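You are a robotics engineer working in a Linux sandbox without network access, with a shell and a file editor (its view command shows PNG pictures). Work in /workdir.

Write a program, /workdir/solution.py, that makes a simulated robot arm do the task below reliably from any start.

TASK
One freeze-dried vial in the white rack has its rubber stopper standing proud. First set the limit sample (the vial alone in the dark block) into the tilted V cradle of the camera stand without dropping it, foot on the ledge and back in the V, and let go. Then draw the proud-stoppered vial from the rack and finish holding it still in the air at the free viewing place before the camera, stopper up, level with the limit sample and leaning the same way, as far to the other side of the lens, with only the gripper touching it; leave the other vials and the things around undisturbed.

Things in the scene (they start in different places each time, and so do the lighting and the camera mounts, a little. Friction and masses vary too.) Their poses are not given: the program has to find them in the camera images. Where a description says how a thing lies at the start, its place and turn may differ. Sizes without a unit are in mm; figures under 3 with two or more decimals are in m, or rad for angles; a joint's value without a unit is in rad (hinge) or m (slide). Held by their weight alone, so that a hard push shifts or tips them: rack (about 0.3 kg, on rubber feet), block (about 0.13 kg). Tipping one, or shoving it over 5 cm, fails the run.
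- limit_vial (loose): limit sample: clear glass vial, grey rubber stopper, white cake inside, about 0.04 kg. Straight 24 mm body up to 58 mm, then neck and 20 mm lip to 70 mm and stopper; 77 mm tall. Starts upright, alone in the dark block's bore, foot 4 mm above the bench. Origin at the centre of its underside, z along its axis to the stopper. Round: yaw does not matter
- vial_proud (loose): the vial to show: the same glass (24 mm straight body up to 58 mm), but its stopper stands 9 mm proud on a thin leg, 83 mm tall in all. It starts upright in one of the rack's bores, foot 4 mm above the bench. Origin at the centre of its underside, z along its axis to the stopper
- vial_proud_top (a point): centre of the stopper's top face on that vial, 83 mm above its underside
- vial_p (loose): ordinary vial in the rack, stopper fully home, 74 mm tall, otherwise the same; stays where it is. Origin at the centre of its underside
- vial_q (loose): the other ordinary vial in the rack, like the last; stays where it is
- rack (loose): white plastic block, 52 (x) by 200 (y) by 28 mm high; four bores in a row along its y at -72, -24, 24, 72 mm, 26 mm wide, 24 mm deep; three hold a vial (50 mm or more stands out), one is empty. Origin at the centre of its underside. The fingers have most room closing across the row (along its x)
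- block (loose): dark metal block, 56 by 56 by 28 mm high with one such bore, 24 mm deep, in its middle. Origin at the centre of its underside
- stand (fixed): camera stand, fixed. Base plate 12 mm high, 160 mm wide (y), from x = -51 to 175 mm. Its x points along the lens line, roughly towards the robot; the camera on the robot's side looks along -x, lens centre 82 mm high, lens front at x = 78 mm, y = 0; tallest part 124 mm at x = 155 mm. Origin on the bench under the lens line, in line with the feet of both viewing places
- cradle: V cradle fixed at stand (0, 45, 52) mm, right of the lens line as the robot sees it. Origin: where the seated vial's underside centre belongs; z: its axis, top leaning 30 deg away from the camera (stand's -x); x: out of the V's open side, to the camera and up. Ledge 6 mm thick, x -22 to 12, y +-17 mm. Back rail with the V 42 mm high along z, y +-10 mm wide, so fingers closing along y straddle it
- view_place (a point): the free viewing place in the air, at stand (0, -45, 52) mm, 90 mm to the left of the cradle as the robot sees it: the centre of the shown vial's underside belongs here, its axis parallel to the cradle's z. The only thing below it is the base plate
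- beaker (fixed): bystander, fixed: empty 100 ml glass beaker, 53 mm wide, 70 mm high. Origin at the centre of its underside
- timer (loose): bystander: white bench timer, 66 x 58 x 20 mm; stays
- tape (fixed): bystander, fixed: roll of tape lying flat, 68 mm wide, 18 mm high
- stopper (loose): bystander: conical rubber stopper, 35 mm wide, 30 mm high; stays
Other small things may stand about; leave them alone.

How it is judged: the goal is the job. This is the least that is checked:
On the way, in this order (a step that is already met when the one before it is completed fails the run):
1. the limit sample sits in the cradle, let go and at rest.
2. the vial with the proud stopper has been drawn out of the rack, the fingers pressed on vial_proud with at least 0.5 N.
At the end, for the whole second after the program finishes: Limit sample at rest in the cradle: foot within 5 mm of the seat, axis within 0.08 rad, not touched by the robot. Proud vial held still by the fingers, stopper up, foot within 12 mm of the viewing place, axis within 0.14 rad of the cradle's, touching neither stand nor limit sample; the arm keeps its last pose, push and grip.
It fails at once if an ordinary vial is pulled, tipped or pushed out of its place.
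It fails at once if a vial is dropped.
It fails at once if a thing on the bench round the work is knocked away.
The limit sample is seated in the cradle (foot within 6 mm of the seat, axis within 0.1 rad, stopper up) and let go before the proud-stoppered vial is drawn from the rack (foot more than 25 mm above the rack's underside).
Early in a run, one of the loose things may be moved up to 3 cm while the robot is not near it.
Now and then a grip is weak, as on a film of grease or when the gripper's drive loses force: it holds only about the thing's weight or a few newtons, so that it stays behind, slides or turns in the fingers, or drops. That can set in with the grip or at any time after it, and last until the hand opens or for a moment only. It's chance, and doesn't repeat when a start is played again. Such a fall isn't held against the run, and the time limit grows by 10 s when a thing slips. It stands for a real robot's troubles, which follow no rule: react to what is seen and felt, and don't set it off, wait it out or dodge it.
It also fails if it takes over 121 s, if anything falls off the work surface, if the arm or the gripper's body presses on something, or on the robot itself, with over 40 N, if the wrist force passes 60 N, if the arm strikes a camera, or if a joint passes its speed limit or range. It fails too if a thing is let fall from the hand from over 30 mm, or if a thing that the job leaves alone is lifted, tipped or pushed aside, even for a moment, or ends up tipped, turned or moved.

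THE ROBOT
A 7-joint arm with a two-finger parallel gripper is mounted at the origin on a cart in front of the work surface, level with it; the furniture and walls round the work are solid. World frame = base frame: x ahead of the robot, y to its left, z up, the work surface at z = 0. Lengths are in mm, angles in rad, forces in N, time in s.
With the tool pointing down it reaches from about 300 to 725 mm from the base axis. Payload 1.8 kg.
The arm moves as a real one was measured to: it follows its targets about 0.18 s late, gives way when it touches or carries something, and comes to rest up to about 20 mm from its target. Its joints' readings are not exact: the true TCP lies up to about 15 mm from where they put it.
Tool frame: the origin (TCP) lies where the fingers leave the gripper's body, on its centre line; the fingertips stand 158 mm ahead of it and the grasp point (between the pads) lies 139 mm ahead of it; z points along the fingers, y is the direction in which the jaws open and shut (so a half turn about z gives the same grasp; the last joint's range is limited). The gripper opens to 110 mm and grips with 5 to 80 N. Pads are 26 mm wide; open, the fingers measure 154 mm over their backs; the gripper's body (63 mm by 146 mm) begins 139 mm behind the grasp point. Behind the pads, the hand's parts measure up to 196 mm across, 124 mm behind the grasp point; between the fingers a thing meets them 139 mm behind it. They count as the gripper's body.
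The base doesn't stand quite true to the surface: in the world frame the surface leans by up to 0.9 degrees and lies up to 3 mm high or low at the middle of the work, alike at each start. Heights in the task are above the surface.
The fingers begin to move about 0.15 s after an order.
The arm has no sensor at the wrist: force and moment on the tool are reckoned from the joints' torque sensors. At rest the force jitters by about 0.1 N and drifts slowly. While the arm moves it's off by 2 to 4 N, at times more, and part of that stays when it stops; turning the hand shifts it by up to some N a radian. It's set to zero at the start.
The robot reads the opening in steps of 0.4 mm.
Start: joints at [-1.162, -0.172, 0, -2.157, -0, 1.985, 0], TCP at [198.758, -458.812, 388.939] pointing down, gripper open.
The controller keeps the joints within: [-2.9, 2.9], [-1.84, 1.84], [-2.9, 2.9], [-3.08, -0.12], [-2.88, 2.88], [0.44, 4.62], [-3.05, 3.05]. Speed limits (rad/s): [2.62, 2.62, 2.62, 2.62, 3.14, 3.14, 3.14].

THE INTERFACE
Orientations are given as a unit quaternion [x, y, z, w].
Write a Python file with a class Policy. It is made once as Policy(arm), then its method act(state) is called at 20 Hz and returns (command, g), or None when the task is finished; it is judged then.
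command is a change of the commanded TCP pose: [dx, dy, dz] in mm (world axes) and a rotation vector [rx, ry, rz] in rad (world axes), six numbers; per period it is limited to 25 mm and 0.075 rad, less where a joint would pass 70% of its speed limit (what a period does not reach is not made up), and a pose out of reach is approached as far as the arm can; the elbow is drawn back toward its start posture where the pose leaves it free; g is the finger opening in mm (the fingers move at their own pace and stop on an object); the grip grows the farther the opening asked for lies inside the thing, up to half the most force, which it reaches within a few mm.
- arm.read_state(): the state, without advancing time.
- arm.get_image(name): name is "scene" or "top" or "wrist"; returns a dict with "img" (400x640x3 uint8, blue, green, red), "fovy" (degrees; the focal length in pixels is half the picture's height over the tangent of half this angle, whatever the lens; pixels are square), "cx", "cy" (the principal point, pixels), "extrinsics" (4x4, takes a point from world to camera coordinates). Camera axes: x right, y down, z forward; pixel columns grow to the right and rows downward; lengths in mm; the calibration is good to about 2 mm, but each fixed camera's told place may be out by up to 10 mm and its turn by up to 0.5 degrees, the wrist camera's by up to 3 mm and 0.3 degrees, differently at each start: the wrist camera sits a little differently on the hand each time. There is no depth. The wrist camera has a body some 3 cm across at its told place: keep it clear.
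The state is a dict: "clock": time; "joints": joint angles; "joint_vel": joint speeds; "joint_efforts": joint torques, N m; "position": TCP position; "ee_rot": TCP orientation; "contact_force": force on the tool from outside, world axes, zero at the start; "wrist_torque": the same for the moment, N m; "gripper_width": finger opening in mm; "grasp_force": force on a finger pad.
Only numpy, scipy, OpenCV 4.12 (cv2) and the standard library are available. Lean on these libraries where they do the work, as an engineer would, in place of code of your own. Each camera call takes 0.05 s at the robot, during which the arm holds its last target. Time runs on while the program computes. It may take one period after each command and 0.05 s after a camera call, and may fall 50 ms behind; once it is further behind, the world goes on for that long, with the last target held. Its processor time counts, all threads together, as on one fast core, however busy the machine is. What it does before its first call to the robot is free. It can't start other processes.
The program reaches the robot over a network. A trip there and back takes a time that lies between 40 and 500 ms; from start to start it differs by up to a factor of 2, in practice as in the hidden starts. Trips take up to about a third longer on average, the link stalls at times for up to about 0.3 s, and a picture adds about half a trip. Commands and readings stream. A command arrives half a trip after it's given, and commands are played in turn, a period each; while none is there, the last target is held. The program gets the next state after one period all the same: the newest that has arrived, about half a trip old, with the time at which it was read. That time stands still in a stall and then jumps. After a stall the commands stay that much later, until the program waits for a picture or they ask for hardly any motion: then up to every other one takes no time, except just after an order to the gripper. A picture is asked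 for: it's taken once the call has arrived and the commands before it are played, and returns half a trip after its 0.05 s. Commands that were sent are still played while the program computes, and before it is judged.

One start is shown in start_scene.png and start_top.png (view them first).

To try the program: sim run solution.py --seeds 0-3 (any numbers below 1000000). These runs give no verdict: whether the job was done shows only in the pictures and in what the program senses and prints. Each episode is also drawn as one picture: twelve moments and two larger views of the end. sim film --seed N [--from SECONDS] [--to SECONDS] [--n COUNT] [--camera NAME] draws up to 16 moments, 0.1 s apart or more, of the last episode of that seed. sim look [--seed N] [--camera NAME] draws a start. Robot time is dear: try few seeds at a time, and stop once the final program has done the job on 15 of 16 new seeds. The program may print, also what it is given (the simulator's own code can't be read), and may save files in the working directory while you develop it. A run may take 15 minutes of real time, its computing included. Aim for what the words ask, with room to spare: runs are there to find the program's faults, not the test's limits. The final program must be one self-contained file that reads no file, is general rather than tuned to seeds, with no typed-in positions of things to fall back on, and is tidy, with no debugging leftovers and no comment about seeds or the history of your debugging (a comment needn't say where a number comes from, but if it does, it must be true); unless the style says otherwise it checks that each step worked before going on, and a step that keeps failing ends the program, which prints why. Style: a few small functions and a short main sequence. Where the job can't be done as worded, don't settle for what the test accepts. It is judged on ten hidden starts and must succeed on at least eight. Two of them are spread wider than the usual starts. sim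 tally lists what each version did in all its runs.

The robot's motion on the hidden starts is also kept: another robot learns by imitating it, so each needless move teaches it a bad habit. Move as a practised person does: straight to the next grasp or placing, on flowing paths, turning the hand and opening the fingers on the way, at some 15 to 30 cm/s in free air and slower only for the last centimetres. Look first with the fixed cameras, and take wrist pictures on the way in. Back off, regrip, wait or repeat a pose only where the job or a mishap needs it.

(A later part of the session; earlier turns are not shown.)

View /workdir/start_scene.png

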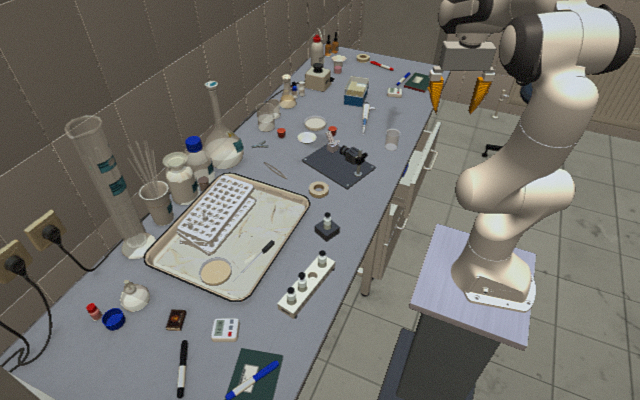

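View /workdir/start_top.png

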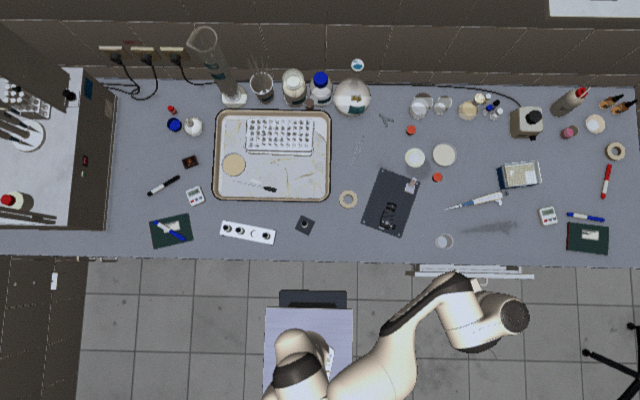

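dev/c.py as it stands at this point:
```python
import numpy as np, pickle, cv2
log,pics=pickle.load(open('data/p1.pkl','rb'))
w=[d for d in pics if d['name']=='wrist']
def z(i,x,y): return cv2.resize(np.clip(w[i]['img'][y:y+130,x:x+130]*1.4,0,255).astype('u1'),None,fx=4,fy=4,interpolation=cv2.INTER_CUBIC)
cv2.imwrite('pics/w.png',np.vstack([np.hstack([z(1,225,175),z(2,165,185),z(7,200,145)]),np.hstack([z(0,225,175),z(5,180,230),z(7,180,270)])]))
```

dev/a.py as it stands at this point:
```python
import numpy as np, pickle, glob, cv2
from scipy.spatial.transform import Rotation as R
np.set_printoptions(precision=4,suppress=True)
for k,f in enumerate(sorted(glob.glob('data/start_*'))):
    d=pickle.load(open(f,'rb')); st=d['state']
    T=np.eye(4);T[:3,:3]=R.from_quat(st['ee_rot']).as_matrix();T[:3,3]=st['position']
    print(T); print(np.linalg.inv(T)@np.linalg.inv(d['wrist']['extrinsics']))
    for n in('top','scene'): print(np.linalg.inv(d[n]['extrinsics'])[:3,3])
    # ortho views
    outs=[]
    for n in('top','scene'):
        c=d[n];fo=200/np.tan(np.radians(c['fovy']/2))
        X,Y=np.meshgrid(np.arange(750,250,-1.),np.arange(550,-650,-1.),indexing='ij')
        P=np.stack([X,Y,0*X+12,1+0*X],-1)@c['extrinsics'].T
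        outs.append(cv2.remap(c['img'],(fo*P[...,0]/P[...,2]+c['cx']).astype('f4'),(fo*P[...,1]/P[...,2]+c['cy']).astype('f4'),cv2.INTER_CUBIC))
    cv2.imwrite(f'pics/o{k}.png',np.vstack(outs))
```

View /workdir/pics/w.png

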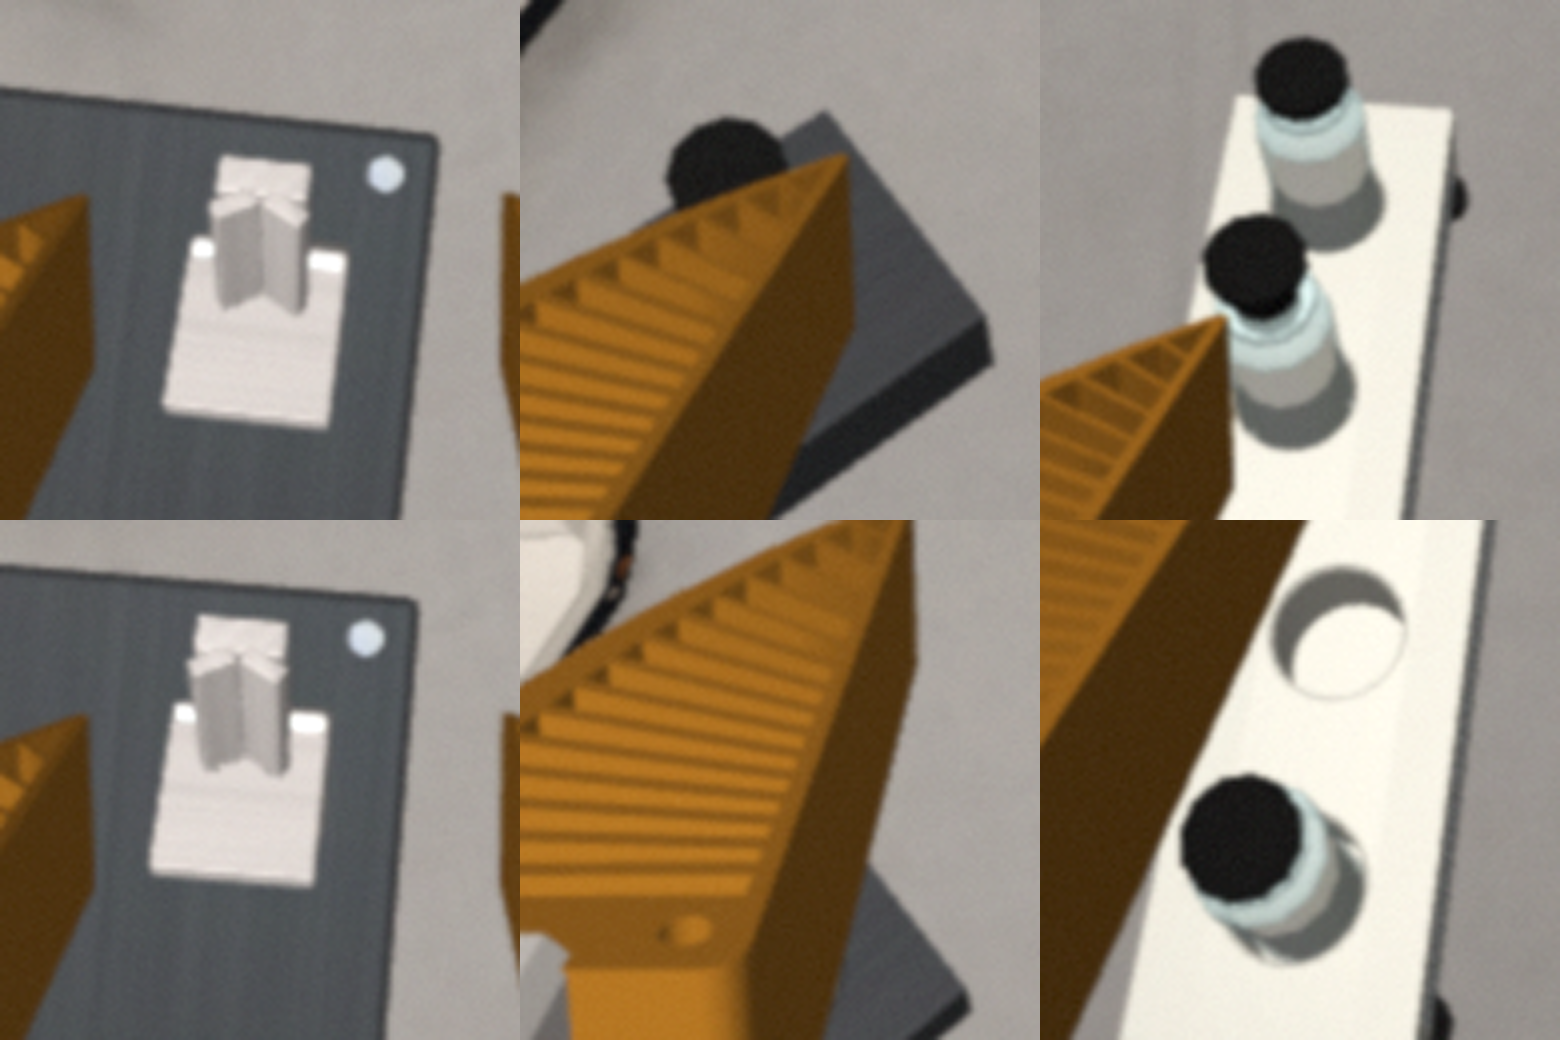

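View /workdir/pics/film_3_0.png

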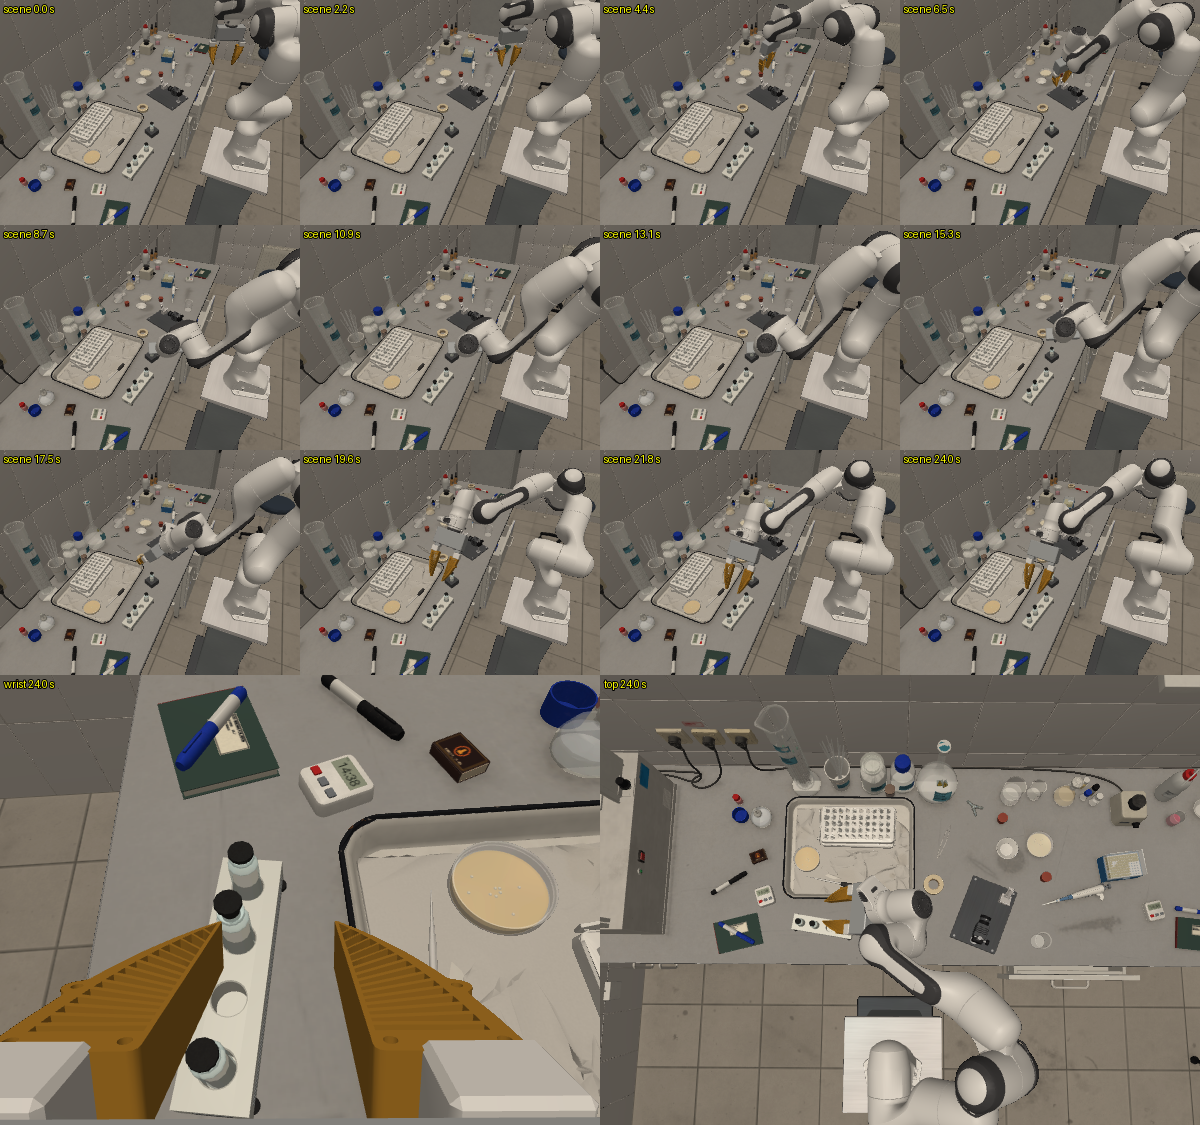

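```bash
cd /workdir; cat > dev/vis.py <<'E'
import cv2
import numpy as np
from scipy.ndimage import map_coordinates
from scipy.optimize import least_squares
from scipy.spatial.transform import Rotation as Rot
from collections import namedtuple

Box = namedtuple("Box", "name length width low high sign turn")
BLOCK = Box("block", 56, 56, 0, 28, -1, 90)
RACK = Box("rack", 200, 52, 28, 28, 1, 180)
PLATE = Box("stand", 226, 160, 0, 12, -1, 180)
class Failed(Exception): pass

class Picture:
    def __init__(self, shot, shift=(0, 0, 0)):
        self.img = shot["img"]
        self.focal = self.img.shape[0] / 2 / np.tan(np.radians(shot["fovy"]) / 2)
        self.centre = np.array([shot["cx"], shot["cy"]])
        self.rot = shot["extrinsics"][:3, :3]
        self.trans = shot["extrinsics"][:3, 3] + shift
        self.eye = -self.rot.T @ self.trans
        self.grey = cv2.cvtColor(self.img.astype(np.float32), cv2.COLOR_BGR2GRAY)
        self.fingers = cv2.inRange(cv2.cvtColor(cv2.blur(self.img,(3,3)), cv2.COLOR_BGR2HSV), (8, 150, 20), (28, 255, 255))
    def project(self, points):
        p = points @ self.rot.T + self.trans
        return self.focal * p[..., :2] / p[..., 2:] + self.centre
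    def sample(self, layer, uv, outside=np.nan):
        return map_coordinates(layer, [uv[..., 1], uv[..., 0]], order=1, cval=outside)

def place(pose, points):
    return Rot.from_euler("z", pose[3]).apply(points) + pose[:3]

def search(pic, box, low, high, cell):
    x, y = np.meshgrid(np.arange(low[0], high[0], cell), np.arange(low[1], high[1], cell))
    uv = pic.project(np.dstack([x, y, np.full(x.shape, box.high)]))
    plan = pic.sample(np.where(pic.fingers, np.nan, np.log(pic.grey + 10)), uv).astype(np.float32)
    plan[np.isnan(plan)] = np.nanmedian(plan)
    n = int((np.hypot(box.length, box.width) / 2 + 15) / cell)
    plan = cv2.copyMakeBorder(box.sign*plan, n, n, n, n, cv2.BORDER_REPLICATE)
    u, v = np.meshgrid(*[np.arange(-n, n + 1) * cell] * 2)
    best = (-1, None)
    for yaw in np.radians(np.arange(0, box.turn, 4)):
        c, s = np.cos(yaw), np.sin(yaw)
        out = np.maximum(abs(c * u + s * v) - box.length / 2, abs(c * v - s * u) - box.width / 2)
        shape = np.clip(0.5 - out / cell, 0, 1).astype(np.float32)
        score = cv2.matchTemplate(plan, shape, cv2.TM_CCOEFF_NORMED, mask=(out < 14).astype(np.float32))
        _, top, _, (i, j) = cv2.minMaxLoc(np.nan_to_num(score,posinf=0,neginf=0))
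        if top > best[0]:
            best = top, np.array([x[j, i], y[j, i], 0, yaw])
    return best

def outline(pic, box, pose):
    corners = np.array([(i * box.length / 2, j * box.width / 2, z) for i in (-1, 1) for j in (-1, 1) for z in {box.low, box.high}])
    ring = corners[cv2.convexHull(pic.project(place(pose, corners)).astype(np.float32), returnPoints=False)[:, 0]]
    pts, along = [], []
    for a, b in zip(ring, np.roll(ring, -1, 0)):
        L=np.linalg.norm(b-a)
        for s in np.arange(4, L-3, 2):
            pts.append(a + (b - a) * s/L); along.append((b-a)/L)
    return np.array(pts), np.array(along)

def edges(pic, uv, normal, sign, reach):
    steps = np.arange(-reach - 1, reach + 1.01, 0.5)
    line = uv[:, None] + steps[:, None] * normal[:, None]
    grey = pic.sample(np.where(cv2.dilate(pic.fingers, np.ones((5, 5))), np.nan, pic.grey), line)
    slope = sign * (grey[:, :-2] - grey[:, 2:])
    seen = ~np.isnan(slope).any(1)
    slope = np.nan_to_num(slope)
    k = slope[:, 1:-1].argmax(1) + 1
    a, b, c = (slope[np.arange(len(k)), k + d] for d in (-1, 0, 1))
    seen &= (b > 3) & (b >= np.maximum(a, c))
    offset = steps[k + 1] + 0.25 * (a - c) / np.minimum(a - 2 * b + c, -1e-6)
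    return uv + offset[:, None] * normal, seen

def refine(pic, box, pose, dbg=None):
    for reach in (8, 4, 2):
        pts, along = outline(pic, box, pose)
        uv = pic.project(place(pose, pts))
        t = pic.project(place(pose, pts + along)) - uv
        normal = t[:, ::-1] * [1, -1] / np.linalg.norm(t, axis=1, keepdims=True)
        found, seen = edges(pic, uv, normal, box.sign, reach)
        miss = lambda p: ((pic.project(place(p, pts)) - found) * normal).sum(1)[seen]
        fit = least_squares(miss, pose, loss="cauchy", f_scale=reach / 4, x_scale=[1, 1, 1, .01])
        pose = fit.x
    if dbg is not None: dbg.append((pic.project(place(pose,pts)),found,seen))
    return pose, np.sum(abs(fit.fun) < 1), len(pts), np.sqrt(np.mean(fit.fun[abs(fit.fun)<1]**2))
E
cat > dev/d.py <<'E'
import sys; sys.path.insert(0,'dev')
from vis import *
import pickle,glob,time
np.set_printoptions(precision=2,suppress=True,linewidth=200)
log,pics=pickle.load(open('data/p1.pkl','rb'))
w=[d for d in pics if d['name']=='wrist']
for f in sorted(glob.glob('data/start_*'))[::-1]:
  d=pickle.load(open(f,'rb'))
  for n in('scene','top'):
    pic=Picture(d[n]);C={}
    for b in(BLOCK,RACK,PLATE):
        t=time.process_time();s,p=search(pic,b,(300,-650),(750,550),4);C[b]=p;print(n,b.name,s,p,time.process_time()-t)
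out=[]
for i,b in[(0,PLATE),(1,PLATE),(2,BLOCK),(3,BLOCK),(5,BLOCK),(3,PLATE),(6,RACK),(7,RACK)]:
    pic=Picture(w[i]);t=time.process_time()
    s,p=search(pic,b,C[b][:2]-b.length/2-50,C[b][:2]+b.length/2+50,3);dbg=[]
    r=refine(pic,b,p,dbg);print(i,b.name,s,p,r,time.process_time()-t)
    im=pic.img.copy();uv,f,seen=dbg[0]
    for a in uv: cv2.circle(im,tuple(np.round(a).astype(int)),0,(0,0,255))
    for a in f[seen]: cv2.circle(im,tuple(np.round(a).astype(int)),0,(0,255,0))
    out.append(im)
cv2.imwrite('pics/w.png',np.vstack([np.hstack(out[i:i+2]) for i in(0,2,4,6)]))
E
python3 dev/d.py
```

View /workdir/pics/w.png

```text
scene block 0.7490523457527161 [664.   466.     0.     0.28] 0.18045138300000008
scene rack 0.5577293038368225 [ 328.   -174.      0.      1.54] 0.602754955
scene stand 0.6452804207801819 [ 472.   -286.      0.      2.79] 0.5842942169999996
top block 0.8881134986877441 [464.    26.     0.     1.12] 0.2573384459999999
top rack 0.5807075500488281 [660. 322.   0.   0.] 0.6813438120000002
top stand 0.7489691972732544 [ 492.   -302.      0.      2.79] 0.6124239319999996
scene block 0.6961606740951538 [432.    2.    0.    1.4] 0.2650468929999992
scene rack 0.5415180325508118 [644.   6.   0.   0.] 0.4682034110000002
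scene stand 0.5003779530525208 [ 472.   -350.      0.      1.33] 0.5942571129999994
top block 0.9009490013122559 [424.   -18.     0.     1.33] 0.2714061990000003
top rack 0.5835971832275391 [ 492.   -642.      0.      1.68] 0.7436229889999995
top stand 0.7920863032341003 [ 500.   -346.      0.      2.86] 0.5202705239999998
0 stand 0.40384015440940857 [ 490.   -320.      0.      2.79] (array([ 484.9 , -314.24,   -6.09,    2.76]), np.int64(206), 374, np.float64(0.14707536533687576)) 0.2780827979999998
1 stand 0.38548925518989563 [ 490.   -320.      0.      2.79] (array([ 484.98, -314.24,   -6.03,    2.76]), np.int64(193), 374, np.float64(0.14171561633826732)) 0.2949985799999997
2 block 0.41086047887802124 [448.    33.     0.     1.12] (array([360.29, 122.9 , 275.37,   1.12]), np.int64(0), 143, np.float64(nan)) 0.08073106500000016
3 block 0.4065901041030884 [499.    18.     0.     1.47] (array([391.7 , 121.7 , 268.96,   1.49]), np.int64(0), 64, np.float64(nan)) 0.07458346399999982
5 block 0.4546385407447815 [430.    21.     0.     0.21] (array([3220.93,  696.24,  681.4 ,   -2.92]), np.int64(0), 122, np.float64(nan)) 0.11841556600000036
3 stand 0.5236619710922241 [ 496.   -293.      0.      2.79] (array([ 501.56, -319.76,  -16.06,    2.77]), np.int64(209), 380, np.float64(0.1520986560685835)) 0.33701651800000043
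6 rack 0.0 [ 342. -792.    0.    0.] (array([ 342., -792.,    0.,    0.]), np.int64(0), 240, np.float64(nan)) 0.2149593860000003
7 rack 0.0 [ 342. -792.    0.    0.] (array([ 342., -792.,    0.,    0.]), np.int64(0), 240, np.float64(nan)) 0.26902877600000075
numpy/_core/fromnumeric.py:3860: RuntimeWarning: Mean of empty slice.
  return _methods._mean(a, axis=axis, dtype=dtype,
numpy/_core/_methods.py:144: RuntimeWarning: invalid value encountered in scalar divide
  ret = ret.dtype.type(ret / rcount)
/workdir/dev/vis.py:37: RuntimeWarning: All-NaN slice encountered
  plan[np.isnan(plan)] = np.nanmedian(plan)
```

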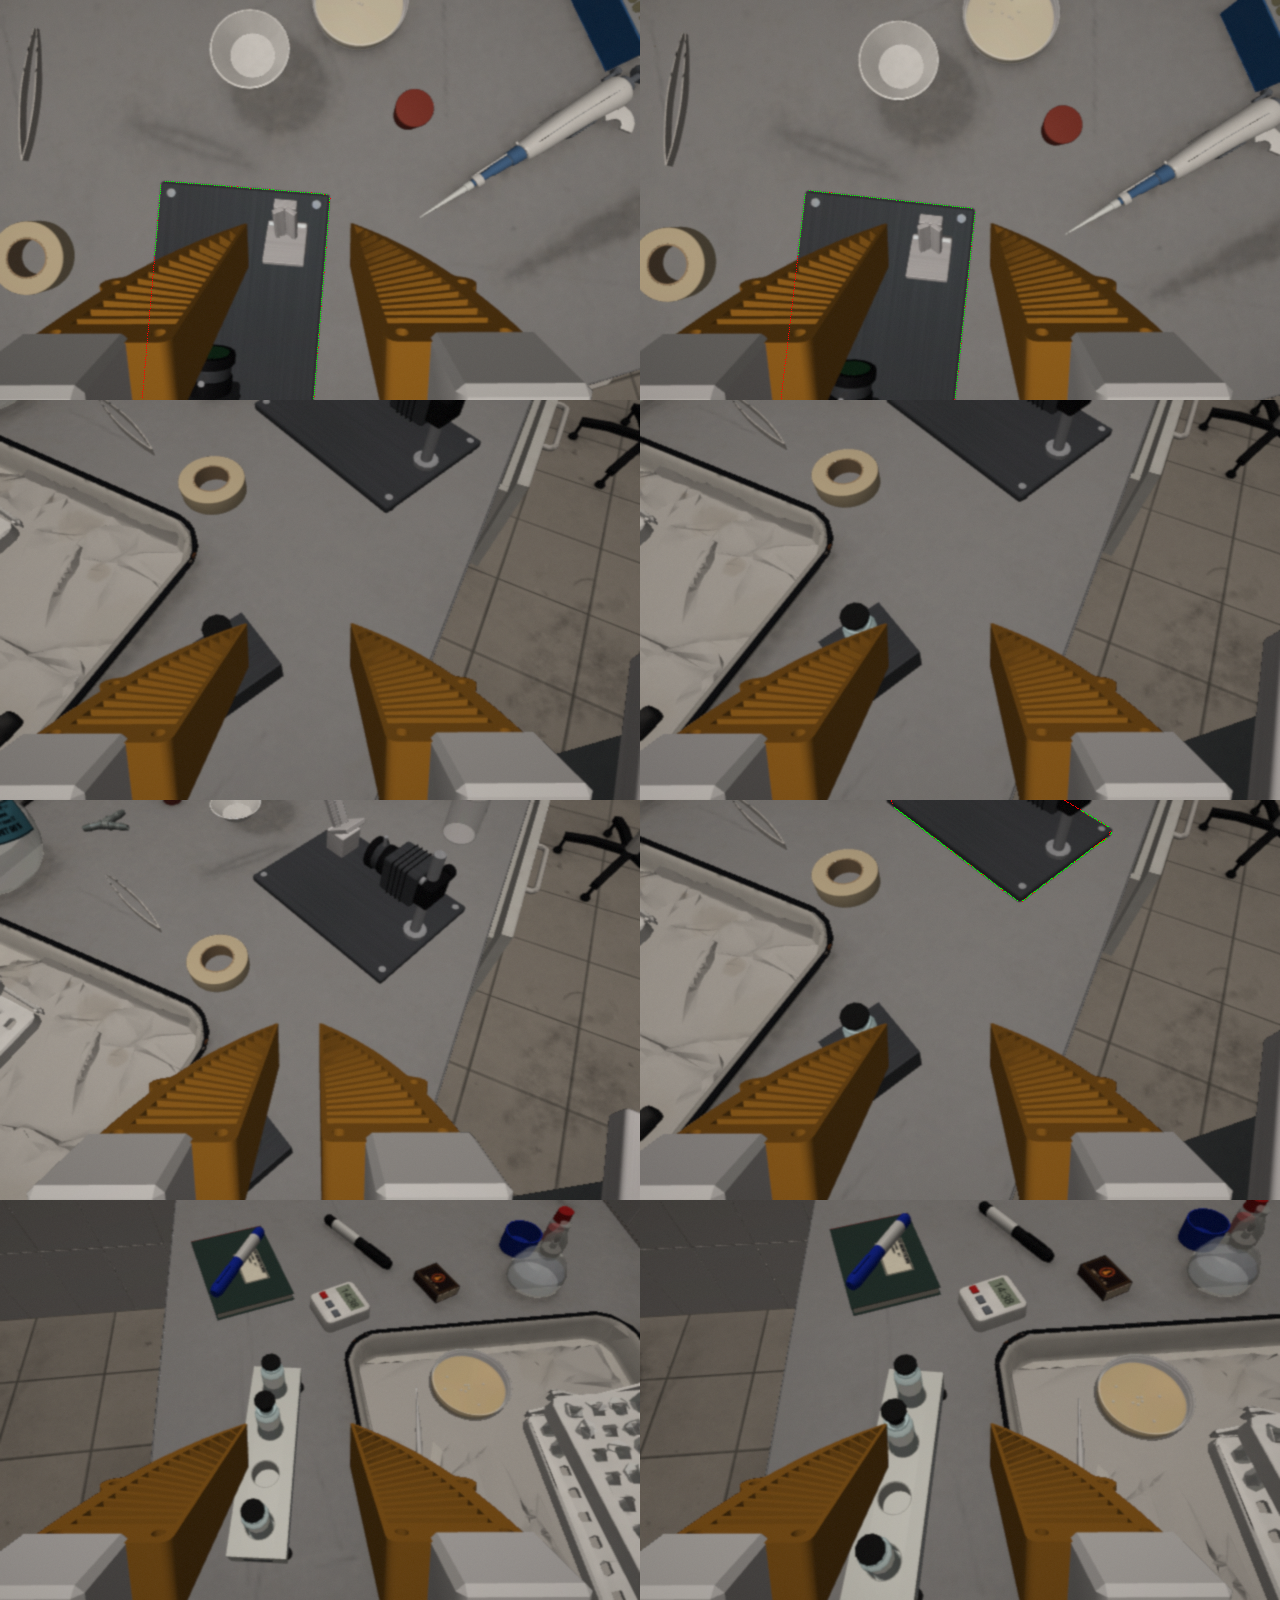

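```bash
cd /workdir; python3 - <<'E'
s=open('dev/vis.py').read()
a=s.index('def search');b=s.index('def outline')
s=s[:a]+'''def slopes(plan):
    return np.dstack([cv2.Sobel(plan, -1, 1, 0), cv2.Sobel(plan, -1, 0, 1)])

def corners(box):
    return np.array([(i * box.length / 2, j * box.width / 2, z) for i in (-1, 1) for j in (-1, 1) for z in {box.low, box.high}])

def search(pic, box, middle, span, yaws, cell):
    n = int((np.hypot(box.length, box.width) / 2 + 30) / cell)
    x, y = np.meshgrid(*[m + cell * np.arange(-n - s // cell, n + s // cell + 1) for m, s in zip(middle, span)])
    plan = pic.sample(np.where(cv2.dilate(pic.fingers, np.ones((5, 5))), np.nan, np.log(pic.grey + 10)), pic.project(np.dstack([x, y, np.full(x.shape, middle[2]+box.high)])))
    field = np.nan_to_num(slopes(box.sign * plan.astype(np.float32)))
    field /= np.maximum(np.linalg.norm(field, axis=2, keepdims=True), 0.4)
    best = (-1, None)
    for yaw in yaws:
        rays = place(np.r_[middle, yaw], corners(box)) - pic.eye
        flat = (pic.eye + rays * (middle[2]+box.high - pic.eye[2]) / rays[:, 2:] - middle)[:, :2] / cell + n
        shape = np.zeros((2 * n + 1, 2 * n + 1), np.uint8)
        cv2.fillConvexPoly(shape, cv2.convexHull(np.int32(flat * 16)), 255, cv2.LINE_AA, 4)
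        rim = slopes(np.float32(shape))
        score = cv2.matchTemplate(field, rim / np.linalg.norm(rim, axis=2).sum(), cv2.TM_CCORR)
        _, top, _, (i, j) = cv2.minMaxLoc(score)
        if top > best[0]:
            best = top, np.array([x[j + n, i + n], y[j + n, i + n], middle[2], yaw])
    return best

'''+s[b:]
s=s.replace('''    corners = np.array([(i * box.length / 2, j * box.width / 2, z) for i in (-1, 1) for j in (-1, 1) for z in {box.low, box.high}])
    ring = corners[cv2.convexHull(pic.project(place(pose, corners))''','''    ring = corners(box)[cv2.convexHull(pic.project(place(pose, corners(box)))''')
open('dev/vis.py','w').write(s)
s=open('dev/d.py').read()
s=s.replace("[::-1]","").replace("search(pic,b,(300,-650),(750,550),4)","search(pic,b,np.array([520,-50,0]),(200,550),np.radians(np.arange(0,b.turn,4)),4)").replace("search(pic,b,C[b][:2]-b.length/2-50,C[b][:2]+b.length/2+50,3)","search(pic,b,C[b][:3],(55,55),C[b][3]+np.radians(np.arange(-21,22,3)),2.5)")
open('dev/d.py','w').write(s)
E
python3 dev/d.py
```

```text
scene block 0.7511546611785889 [ 460.  -406.     0.     1.4] 0.14000234999999983
scene rack 0.6819415092468262 [464.   246.     0.     1.82] 0.261997877
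scene stand 0.5343029499053955 [ 516.   -346.      0.      2.86] 0.22097434100000002
top block 0.8511977195739746 [428.   -18.     0.     1.33] 0.09032180899999998
top rack 0.803613007068634 [452.   258.     0.     1.82] 0.2081542110000001
top stand 0.8198373317718506 [ 500.   -346.      0.      2.86] 0.2262711519999998
scene block 0.710322380065918 [ 424.  -346.     0.     1.4] 0.08818477800000002
scene rack 0.5986202955245972 [436.  234.    0.    1.4] 0.20369769199999999
scene stand 0.4990234076976776 [ 476.   -294.      0.      2.79] 0.22433710399999995
top block 0.892659604549408 [464.    26.     0.     1.12] 0.09418640700000003
top rack 0.9171871542930603 [452.  238.    0.    1.4] 0.20837506800000005
top stand 0.7756094336509705 [ 492.   -302.      0.      2.79] 0.2289835280000001
0 stand 0.4333908259868622 [ 484.5  -312.      0.      2.74] (array([ 484.89, -314.24,   -6.08,    2.76]), np.int64(206), 374, np.float64(0.14689154721807046)) 0.06635327000000002
1 stand 0.4150542914867401 [ 484.5  -312.      0.      2.74] (array([ 484.97, -314.24,   -6.03,    2.76]), np.int64(193), 374, np.float64(0.14219035362755816)) 0.09407355399999995
2 block 0.436906635761261 [466.5   26.     0.     1.12] (array([465.95,  26.79,   1.54,   1.14]), np.int64(59), 122, np.float64(0.1324727503087093)) 0.05691879700000024
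3 block 0.5012118816375732 [466.5   26.     0.     1.17] (array([466.36,  26.79,   1.65,   1.14]), np.int64(67), 122, np.float64(0.14244883570828687)) 0.054490453999999744
5 block 0.28370970487594604 [469.    26.     0.     1.17] (array([464.22,  28.17,  28.01,   1.14]), np.int64(43), 122, np.float64(0.15225731522204058)) 0.05692677600000007
3 stand 0.407113641500473 [ 499.5  -304.5     0.      2.79] (array([ 501.56, -319.78,  -16.07,    2.77]), np.int64(209), 380, np.float64(0.15165321351584787)) 0.08846584000000002
6 rack 0.5683784484863281 [449.5 230.5   0.    1.4] (array([450.79, 227.82,  -1.41,   1.4 ]), np.int64(183), 240, np.float64(0.1769140745456551)) 0.09188685899999971
7 rack 0.4440516233444214 [447.  225.5   0.    1.4] (array([449.94, 227.42,  -0.62,   1.4 ]), np.int64(136), 240, np.float64(0.1813543592739437)) 0.0861816740000001
```

```bash
cd /workdir; cat > dev/e.py <<'E'
import sys; sys.path.insert(0,'dev')
from vis import *
import pickle,glob,time
np.set_printoptions(precision=2,suppress=True,linewidth=200)
log,pics=pickle.load(open('data/p1.pkl','rb'))
w=[d for d in pics if d['name']=='wrist']
S=[pickle.load(open(f,'rb')) for f in sorted(glob.glob('data/start_*'))]
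st=S[0]['state'];T=np.eye(4);T[:3,:3]=Rot.from_quat(st['ee_rot']).as_matrix();T[:3,3]=st['position']
E=S[0]['wrist']['extrinsics']@T
out=[]
for d,wd in [(S[0]['wrist'],110.376),(S[1]['wrist'],110.376),(w[1],60.1)]:
    pic=Picture(dict(d,extrinsics=E));im=cv2.resize(pic.img[200:400,100:500],None,fx=3,fy=3,interpolation=cv2.INTER_CUBIC)
    for s in(-1,1):
        P=[(x,s*wd/2,158) for x in np.arange(-13,13.1,2)]+[(x,s*wd/2,z) for x in(-13,13) for z in np.arange(60,158,5)]
        for u in pic.project(np.array(P)): cv2.circle(im,tuple(np.round((u-[100,200])*3+1).astype(int)),1,(0,255,0))
    out.append(im)
cv2.imwrite('pics/w.png',np.vstack(out))
E
python3 dev/e.py
```

View /workdir/pics/w.png

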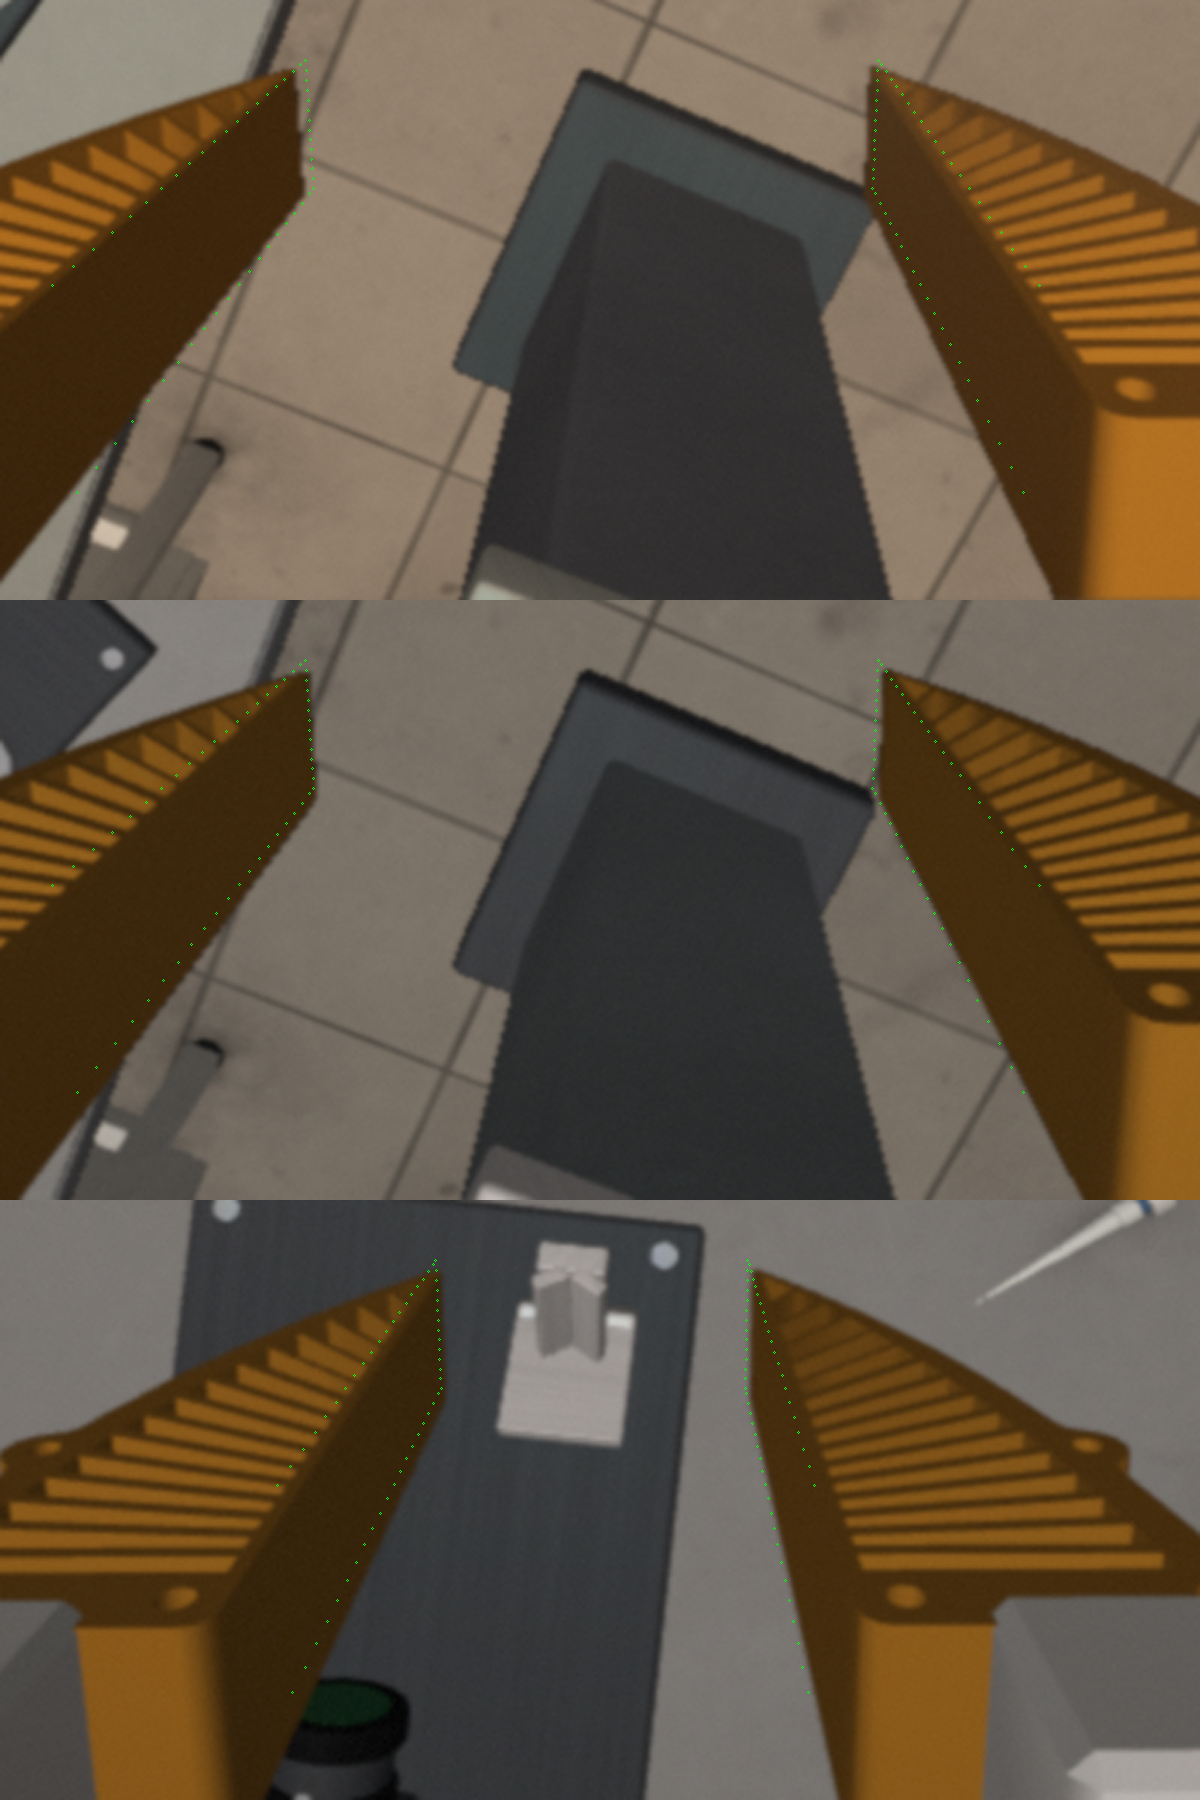

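```bash
cd /workdir; cat > solution.py <<'E'
"""Seat the limit sample in the cradle, then show the proud-stoppered vial beside it.

Poses are 4x4 matrices in mm. The "hand" frame is the tool frame moved to the grasp point.
A vial's frame has its origin at the foot, z to the stopper and x towards the hand that takes it.
"""
from collections import deque, namedtuple

import cv2
import numpy as np
from scipy.ndimage import map_coordinates
from scipy.optimize import least_squares
from scipy.spatial.transform import Rotation as Rot

inv = np.linalg.inv


def frame(x=0.0, y=0.0, z=0.0, yaw=0.0, pitch=0.0):
    pose = np.eye(4)
    pose[:3, :3] = Rot.from_euler("ZY", [yaw, pitch]).as_matrix()
    pose[:3, 3] = x, y, z
    return pose


def apply(pose, points):
    return np.asarray(points) @ pose[:3, :3].T + pose[:3, 3]


def change(a, b):
    """Shift and rotation vector, in world axes, that take pose a to pose b."""
    return np.r_[b[:3, 3] - a[:3, 3], Rot.from_matrix(b[:3, :3] @ a[:3, :3].T).as_rotvec()]


def changed(pose, step):
    moved = pose.copy()
    moved[:3, :3] = Rot.from_rotvec(step[3:]).as_matrix() @ pose[:3, :3]
    moved[:3, 3] += step[:3]
    return moved


Box = namedtuple("Box", "name length width low high shade")  # shade: 1 lighter than what is round it, -1 darker
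BLOCK = Box("block", 56, 56, 0, 28, -1)
RACK = Box("rack", 200, 52, 28, 28, 1)
PLATE = Box("stand", 226, 160, 0, 12, -1)
BORES = (-72, -24, 24, 72)
FOOT = 4
LIMIT_HEIGHT, PROUD_HEIGHT, PLAIN_HEIGHT = 77, 83, 74
STOPPER_RADIUS = 9.5
STAND = frame(x=-62)  # from the middle of its plate
LEAN = np.radians(-30)
CRADLE = frame(0, 45, 52, pitch=LEAN)
VIEW_PLACE = frame(0, -45, 52, pitch=LEAN)

PERIOD = 0.05
REACH = 139  # from the TCP to the grasp point
GRIP = frame(2, 0, 53, pitch=np.radians(180 + 42))
WIDE, NARROW, SHUT = 110, 56, 8
CARRY_HEIGHT = 135
FAST, SLOW = 200, 60
TURN_RATE = 0.65


class Failed(Exception):
    pass


class Picture:
    def __init__(self, shot, shift=(0, 0, 0)):
        self.img = shot["img"]
        self.focal = self.img.shape[0] / 2 / np.tan(np.radians(shot["fovy"]) / 2)
        self.centre = np.array([shot["cx"], shot["cy"]])
        self.extrinsics = frame(*shift) @ shot["extrinsics"]
        self.eye = inv(self.extrinsics)[:3, 3]
        hsv = cv2.cvtColor(cv2.blur(self.img, (3, 3)), cv2.COLOR_BGR2HSV)
        fingers = cv2.dilate(cv2.inRange(hsv, (8, 150, 20), (28, 255, 255)), np.ones((5, 5)))
        self.grey = np.where(fingers, np.nan, cv2.cvtColor(np.float32(self.img), cv2.COLOR_BGR2GRAY))

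    def project(self, points):
        seen = apply(self.extrinsics, points)
        return self.focal * seen[..., :2] / seen[..., 2:] + self.centre


def sample(layer, pixels):
    return map_coordinates(layer, [pixels[..., 1], pixels[..., 0]], order=1, cval=np.nan)


def slopes(plan):
    return np.dstack([cv2.Sobel(plan, -1, 1, 0), cv2.Sobel(plan, -1, 0, 1)])


def corners(box):
    return np.array([(i * box.length / 2, j * box.width / 2, z)
                     for i in (-1, 1) for j in (-1, 1) for z in {box.low, box.high}])


def search(pic, box, middle, span, yaws, cell):
    """Slide the box's outline over a plan view; return the best (x, y, z, yaw) and the share that matched."""
    half = int((np.hypot(box.length, box.width) / 2 + 30) / cell)
    x, y = np.meshgrid(*[m + cell * np.arange(-half - s // cell, half + s // cell + 1) for m, s in zip(middle, span)])
    level = middle[2] + box.high
    plan = np.log(sample(pic.grey, pic.project(np.dstack([x, y, np.full(x.shape, level)]))) + 10)
    field = np.nan_to_num(slopes(np.float32(box.shade * plan)))
    field /= np.maximum(np.linalg.norm(field, axis=2, keepdims=True), 0.4)
    matches = []
    for yaw in yaws:
        rays = apply(frame(*middle, yaw), corners(box)) - pic.eye
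        flat = (pic.eye + rays * (level - pic.eye[2]) / rays[:, 2:] - middle)[:, :2] / cell + half
        shape = np.zeros((2 * half + 1,) * 2, np.uint8)
        cv2.fillConvexPoly(shape, cv2.convexHull(np.int32(flat * 16)), 255, cv2.LINE_AA, 4)
        rim = slopes(np.float32(shape))
        scores = cv2.matchTemplate(field, rim / np.linalg.norm(rim, axis=2).sum(), cv2.TM_CCORR)
        _, score, _, (i, j) = cv2.minMaxLoc(scores)
        matches.append((np.array([x[0, i + half], y[j + half, 0], middle[2], yaw]), score))
    return max(matches, key=lambda match: match[1])


def dashes(line):
    """Points every 2 mm along a polyline, each paired with a point just ahead of it."""
    pairs = []
    for a, b in zip(np.array(line[:-1], float), line[1:]):
        length = np.linalg.norm(b - a)
        pairs += [(a + (b - a) * s / length, a + (b - a) * (s + 0.1) / length) for s in np.arange(2, length - 1, 2)]
    return np.array(pairs)


def fit_edges(layer, model, start, spread, reaches):
    """Fit parameters so that the dashes model(parameters), in pixels, lie on edges that are lighter on their right.

    Returns the parameters and the share of dashes that met an edge."""
    params = start = np.array(start, float)
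    for reach in reaches:
        here, ahead = model(params).swapaxes(0, 1)
        normal = (ahead - here)[:, ::-1] * [-1, 1] / np.linalg.norm(ahead - here, axis=1, keepdims=True)
        steps = np.arange(-reach - 1, reach + 1.1, 0.5)
        profile = sample(layer, here[:, None] + steps[:, None] * normal[:, None])
        rise = np.nan_to_num(profile[:, 2:] - profile[:, :-2])
        peak = rise[:, 1:-1].argmax(1) + 1
        a, b, c = (rise[np.arange(len(peak)), peak + k] for k in (-1, 0, 1))
        seen = (b > 3) & (b >= np.maximum(a, c)) & (a * c != 0)
        offset = steps[peak + 1] + 0.25 * (a - c) / np.minimum(a - 2 * b + c, -1e-6)

        def miss(p):
            return (((model(p)[:, 0] - here) * normal).sum(1) - offset)[seen]

        params = least_squares(lambda p: np.r_[miss(p), (p - start) / spread], params,
                               loss="cauchy", f_scale=reach / 4, x_scale=spread).x
    return params, np.sum(abs(miss(params)) < 1) / len(seen)


def locate(pic, box, guess):
    """The box's (x, y, z, yaw) in a wrist picture, and the share of its outline that was seen."""
    rough, _ = search(pic, box, guess[:3], (55, 55), guess[3] + np.radians(np.arange(-24, 25, 3)), 2.5)
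    pixels = np.float32(pic.project(apply(frame(*rough), corners(box))))
    ring = corners(box)[cv2.convexHull(pixels, returnPoints=False)[:, 0]][::box.shade]
    outline = dashes([*ring, ring[0]])
    return fit_edges(pic.grey, lambda p: pic.project(apply(frame(*p), outline)), rough, [10, 10, 8, 0.1], (8, 4, 2))


def survey(pic, box):
    """The box's rough (x, y, z, yaw), sought all over the part of the bench that the arm can reach."""
    pose, score = search(pic, box, (520, 0, 0), (220, 600), np.radians(np.arange(0, 180, 4)), 4)
    if score < 0.5:
        raise Failed(f"the {box.name} is not to be seen from above")
    return pose


def camera_shift(shot, hand, opening):
    """How far the wrist camera is off its told place, from where it sees the fingers' inner edges."""
    pic = Picture(shot)
    right = np.array([(-13, opening / 2, -30), (-13, opening / 2, 19), (12, opening / 2, 19)])
    edges = apply(hand, np.vstack([dashes(right[::-1]), dashes(right * [1, -1, 1])]))
    blue = np.float32(pic.img[..., 0])
    shift, share = fit_edges(blue, lambda p: pic.project(edges + p @ pic.extrinsics[:3, :3]), (0, 0, 0), [2, 2, 2], (9, 4, 2))
    print('shift', shift, share)
    if share < 0.5:
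        raise Failed("the wrist camera does not see the fingers")
    return shift


def rim(height):
    """Dashes round the far side of a stopper's top face, in the vial's frame."""
    angles = np.radians(np.arange(80, 281, 8))[:, None] + [0, 0.01]
    return np.dstack([STOPPER_RADIUS * np.cos(angles), STOPPER_RADIUS * np.sin(angles), np.full(angles.shape, height)])


def stopper_height(pic, vial):
    """How tall the vial standing at this pose is; None if there is no stopper."""
    dark = -np.log(pic.grey + 10) * 40
    (_, height), share = fit_edges(pic.grey, lambda p: pic.project(apply(vial @ frame(0, *p), rim(0))),
                                   (0, (PLAIN_HEIGHT + PROUD_HEIGHT) / 2), [2, 10], (6, 3, 2))
    print('stopper', _, height, share)
    return height if share > 0.6 else None


def facing(pose, yaw):
    """The same box pose, turned by half a turn if that brings its x nearer to the given direction."""
    return np.r_[pose[:3], yaw + (pose[3] - yaw + np.pi / 2) % np.pi - np.pi / 2]


def bearing(pose):
    return np.arctan2(pose[1], pose[0])


def backed(hand, distance):
    return hand @ frame(z=-distance)


def raised(pose, height):
    return frame(z=height) @ pose


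class Robot:
    """Moves the hand; the methods that take time are generators of (command, opening)."""

    def __init__(self, arm):
        self.arm = arm
        self.state = arm.read_state()
        self.goal = self.target = self.hand()
        self.sag = np.zeros(6)
        self.recent = deque([self.target], maxlen=16)
        self.opening = WIDE
        self.shift = camera_shift(arm.get_image("wrist"), self.hand(), self.state["gripper_width"])

    def hand(self):
        tool = frame(*self.state["position"])
        tool[:3, :3] = Rot.from_quat(self.state["ee_rot"]).as_matrix()
        return tool @ frame(z=REACH)

    def look(self):
        return Picture(self.arm.get_image("wrist"), self.shift)

    def step(self, goal, learn=0.12):
        hand = self.hand()
        places = np.array([target[:3, 3] for target in self.recent])
        if np.linalg.norm(np.diff(places, axis=0), axis=1).max(initial=0) < 6:
            nearest = np.linalg.norm(places + self.sag[:3] - hand[:3, 3], axis=1).argmin()
            self.sag += learn * (change(self.recent[nearest], hand) - self.sag)
        target = changed(goal, -self.sag)
        command = change(backed(self.target, REACH), backed(target, REACH))
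        self.goal, self.target = goal, target
        self.recent.append(target)
        yield command, self.opening

    def move(self, *legs, learn=0.12):
        """Flow through (pose, speed) legs: each one starts while the one before is still slowing down."""
        start = last = self.goal
        plan, end, span = [], 0.0, 0.0
        for pose, speed in legs:
            way = change(last, pose)
            time = max(np.linalg.norm(way[:3]) / speed, np.linalg.norm(way[3:]) / TURN_RATE) + 0.25
            begin = end - 0.45 * min(span, time)
            plan.append((way, begin, time))
            last, end, span = pose, begin + time, time
        for now in np.arange(PERIOD, end + PERIOD, PERIOD):
            goal = start
            for way, begin, time in plan:
                u = np.clip((now - begin) / time, 0, 1)
                goal = changed(goal, way * u * u * (3 - 2 * u))
            yield from self.step(goal, learn)

    def hold(self, seconds, learn=0.12):
        for _ in range(round(seconds / PERIOD)):
            yield from self.step(self.goal, learn)

    def rest_and_look(self):
        pic = self.look()
        self.state = self.arm.read_state()
        self.recent = deque([self.target], maxlen=16)
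        return pic


def take(robot, box, pose, vial_in):
    pic = robot.rest_and_look()
    pose, share = locate(pic, box, pose)
    print(box.name, pose, share)
    vial = vial_in(pose)
    robot.opening = NARROW
    yield from robot.move((backed(vial @ GRIP, 60), 100), (vial @ GRIP, SLOW))
    yield from robot.hold(0.2)
    robot.opening = SHUT
    yield from robot.hold(1.0, 0)
    print('grasp', change(vial @ GRIP, robot.hand()), robot.state['gripper_width'], robot.state['grasp_force'])
    robot.look()
    return vial


def job(arm, policy):
    top = Picture(arm.get_image("top"))
    robot = policy.robot = Robot(arm)
    block, rack, plate = (survey(top, box) for box in (BLOCK, RACK, PLATE))
    rack = facing(rack, bearing(rack) - np.radians(110))
    plate = facing(plate, bearing(plate) + np.pi)
    print(block, rack, plate)
    heading = bearing(block) + np.radians(115)
    in_block = lambda pose: frame(*pose[:2], pose[2] + FOOT, heading)
    yield from robot.move((backed(in_block(block) @ GRIP, 95), FAST))
    vial = yield from take(robot, BLOCK, block, in_block)
    stand = frame(*plate) @ STAND
    yield from robot.move((raised(vial, 45) @ GRIP, SLOW), (raised(vial, 125) @ GRIP, FAST),
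                          (stand @ frame(60, 45, CARRY_HEIGHT, pitch=LEAN) @ GRIP, FAST))
    pic = robot.rest_and_look()
    plate, share = locate(pic, PLATE, plate)
    print('plate', plate, share)
    stand = frame(*plate) @ STAND
    seat = stand @ CRADLE
    yield from robot.move((seat @ frame(14, 0, 14) @ GRIP, 100), (seat @ frame(5, 0, 5) @ GRIP, 20))
    yield from robot.move((seat @ frame(-4, 0, -4) @ GRIP, 10), learn=0)
    yield from robot.hold(0.6, 0)
    print('seat', inv(seat) @ robot.hand() @ inv(GRIP))
    robot.look()
    robot.opening = NARROW
    yield from robot.hold(0.5, 0)
    yield from robot.move((backed(robot.goal, 70), 120))
    robot.rest_and_look()
    robot.opening = WIDE
    in_rack = lambda pose, bore: frame(*pose) @ frame(bore, 0, FOOT)
    yield from robot.move((raised(robot.goal, 40), FAST), (backed(in_rack(rack, 48) @ GRIP, 150), FAST))
    pic = robot.rest_and_look()
    rack, share = locate(pic, RACK, rack)
    print('rack', rack, share)
    heights = [stopper_height(pic, in_rack(rack, bore)) or 0 for bore in BORES]
    bore = BORES[np.argmax(heights)]
    yield from robot.move((backed(in_rack(rack, bore) @ GRIP, 95), FAST))
    vial = yield from take(robot, RACK, rack, lambda pose: in_rack(pose, bore))
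    yield from robot.move((raised(vial, 45) @ GRIP, SLOW), (raised(vial, 125) @ GRIP, FAST),
                          (stand @ frame(20, -60, CARRY_HEIGHT, pitch=LEAN) @ GRIP, FAST), (stand @ VIEW_PLACE @ GRIP, 100))
    yield from robot.hold(1.5)
    robot.look()


class Policy:
    def __init__(self, arm):
        self.robot = None
        self.steps = job(arm, self)

    def act(self, state):
        if self.robot:
            self.robot.state = state
        try:
            return next(self.steps, None)
        except Failed as reason:
            print("Stopped:", reason)
            return None
E
cat > dev/tail.py <<'E'


import pickle as _pk, time as _t, traceback as _tb
np.set_printoptions(precision=2, suppress=True, linewidth=200)
_P = Policy
class _Arm:
    def __init__(s, arm, log): s.arm, s.pics, s.log = arm, [], log
    def read_state(s): return s.arm.read_state()
    def get_image(s, n):
        d = s.arm.get_image(n); s.pics.append(dict(d, name=n, k=len(s.log), st=s.arm.read_state())); return d
class Policy:
    def __init__(s, arm):
        s.log = []; s.arm = _Arm(arm, s.log); s.p = _P(s.arm)
    def act(s, st):
        try: out = s.p.act(st)
        except Exception: print(_tb.format_exc()); out = None
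        r = s.p.robot
        if out is None:
            tag = '%06d' % (abs(s.arm.pics[0]['extrinsics'].sum() if s.arm.pics[0]['name']=='top' else [p for p in s.arm.pics if p['name']=='top'][0]['extrinsics'].sum()) * 1000 % 1e6)
            print('TAG', tag)
            _pk.dump((s.log, s.arm.pics), open('/workdir/data/r%s.pkl' % tag, 'wb'))
        else: s.log.append((st, r.goal, r.target, r.sag.copy(), out[1]))
        return out
E
cat > dev/run.sh <<'E'
cd /workdir; cat solution.py dev/tail.py > dev/rec.py; sim run dev/rec.py --seeds $1
E
cat > dev/f.py <<'E'
import sys; sys.path.insert(0,'.')
from solution import *
import pickle,glob
np.set_printoptions(precision=2,suppress=True,linewidth=200)
log,pics=pickle.load(open('data/p1.pkl','rb'))
w=[d for d in pics if d['name']=='wrist']
for f in sorted(glob.glob('data/start_*')):
    d=pickle.load(open(f,'rb'))
    class A:
        read_state=lambda s:d['state']; get_image=lambda s,n:d[n]
    r=Robot(A()); C=[survey(Picture(d['top']),b) for b in(BLOCK,RACK,PLATE)];print(C)
for i,b,c in[(0,PLATE,2),(3,BLOCK,0),(6,RACK,1),(7,RACK,1)]:
    pic=Picture(w[i],r.shift);p,s=locate(pic,b,C[c]);print(p,s)
    if b is RACK:
        p=facing(p,-1.5)
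        for bo in BORES: stopper_height(pic,frame(*p)@frame(bo,0,4))
E
python3 dev/f.py
```

```text
shift [-1.73  1.29 -0.32] 1.0
[array([428.  , -16.  ,   0.  ,   1.33]), array([452.  , 256.  ,   0.  ,   1.82]), array([ 500.  , -344.  ,    0.  ,    2.86])]
shift [ 1.07  1.79 -0.85] 1.0
[array([464.  ,  28.  ,   0.  ,   1.12]), array([452. , 240. ,   0. ,   1.4]), array([ 492.  , -300.  ,    0.  ,    2.79])]
[ 486.93 -313.75   -6.93    2.76] 0.5523560209424084
[468.22  25.42   1.61   1.14] 0.5671641791044776
[449.99 229.93  -1.24   1.4 ] 0.7903225806451613
stopper -0.04152109838738961 72.66730324929698 1.0
stopper 0.033567477995077484 81.4259128379722 1.0
stopper 0.0 78.5 0.0
stopper 0.04750515729617848 72.05636002935447 1.0
[449.04 229.41  -0.33   1.4 ] 0.592741935483871
stopper 0.024248191098102195 72.88258637719062 1.0
stopper 0.06506355057458316 81.97376743608284 1.0
stopper 0.0 78.49999999991091 0.0
stopper 0.6218929619836432 74.68155033955189 1.0
```

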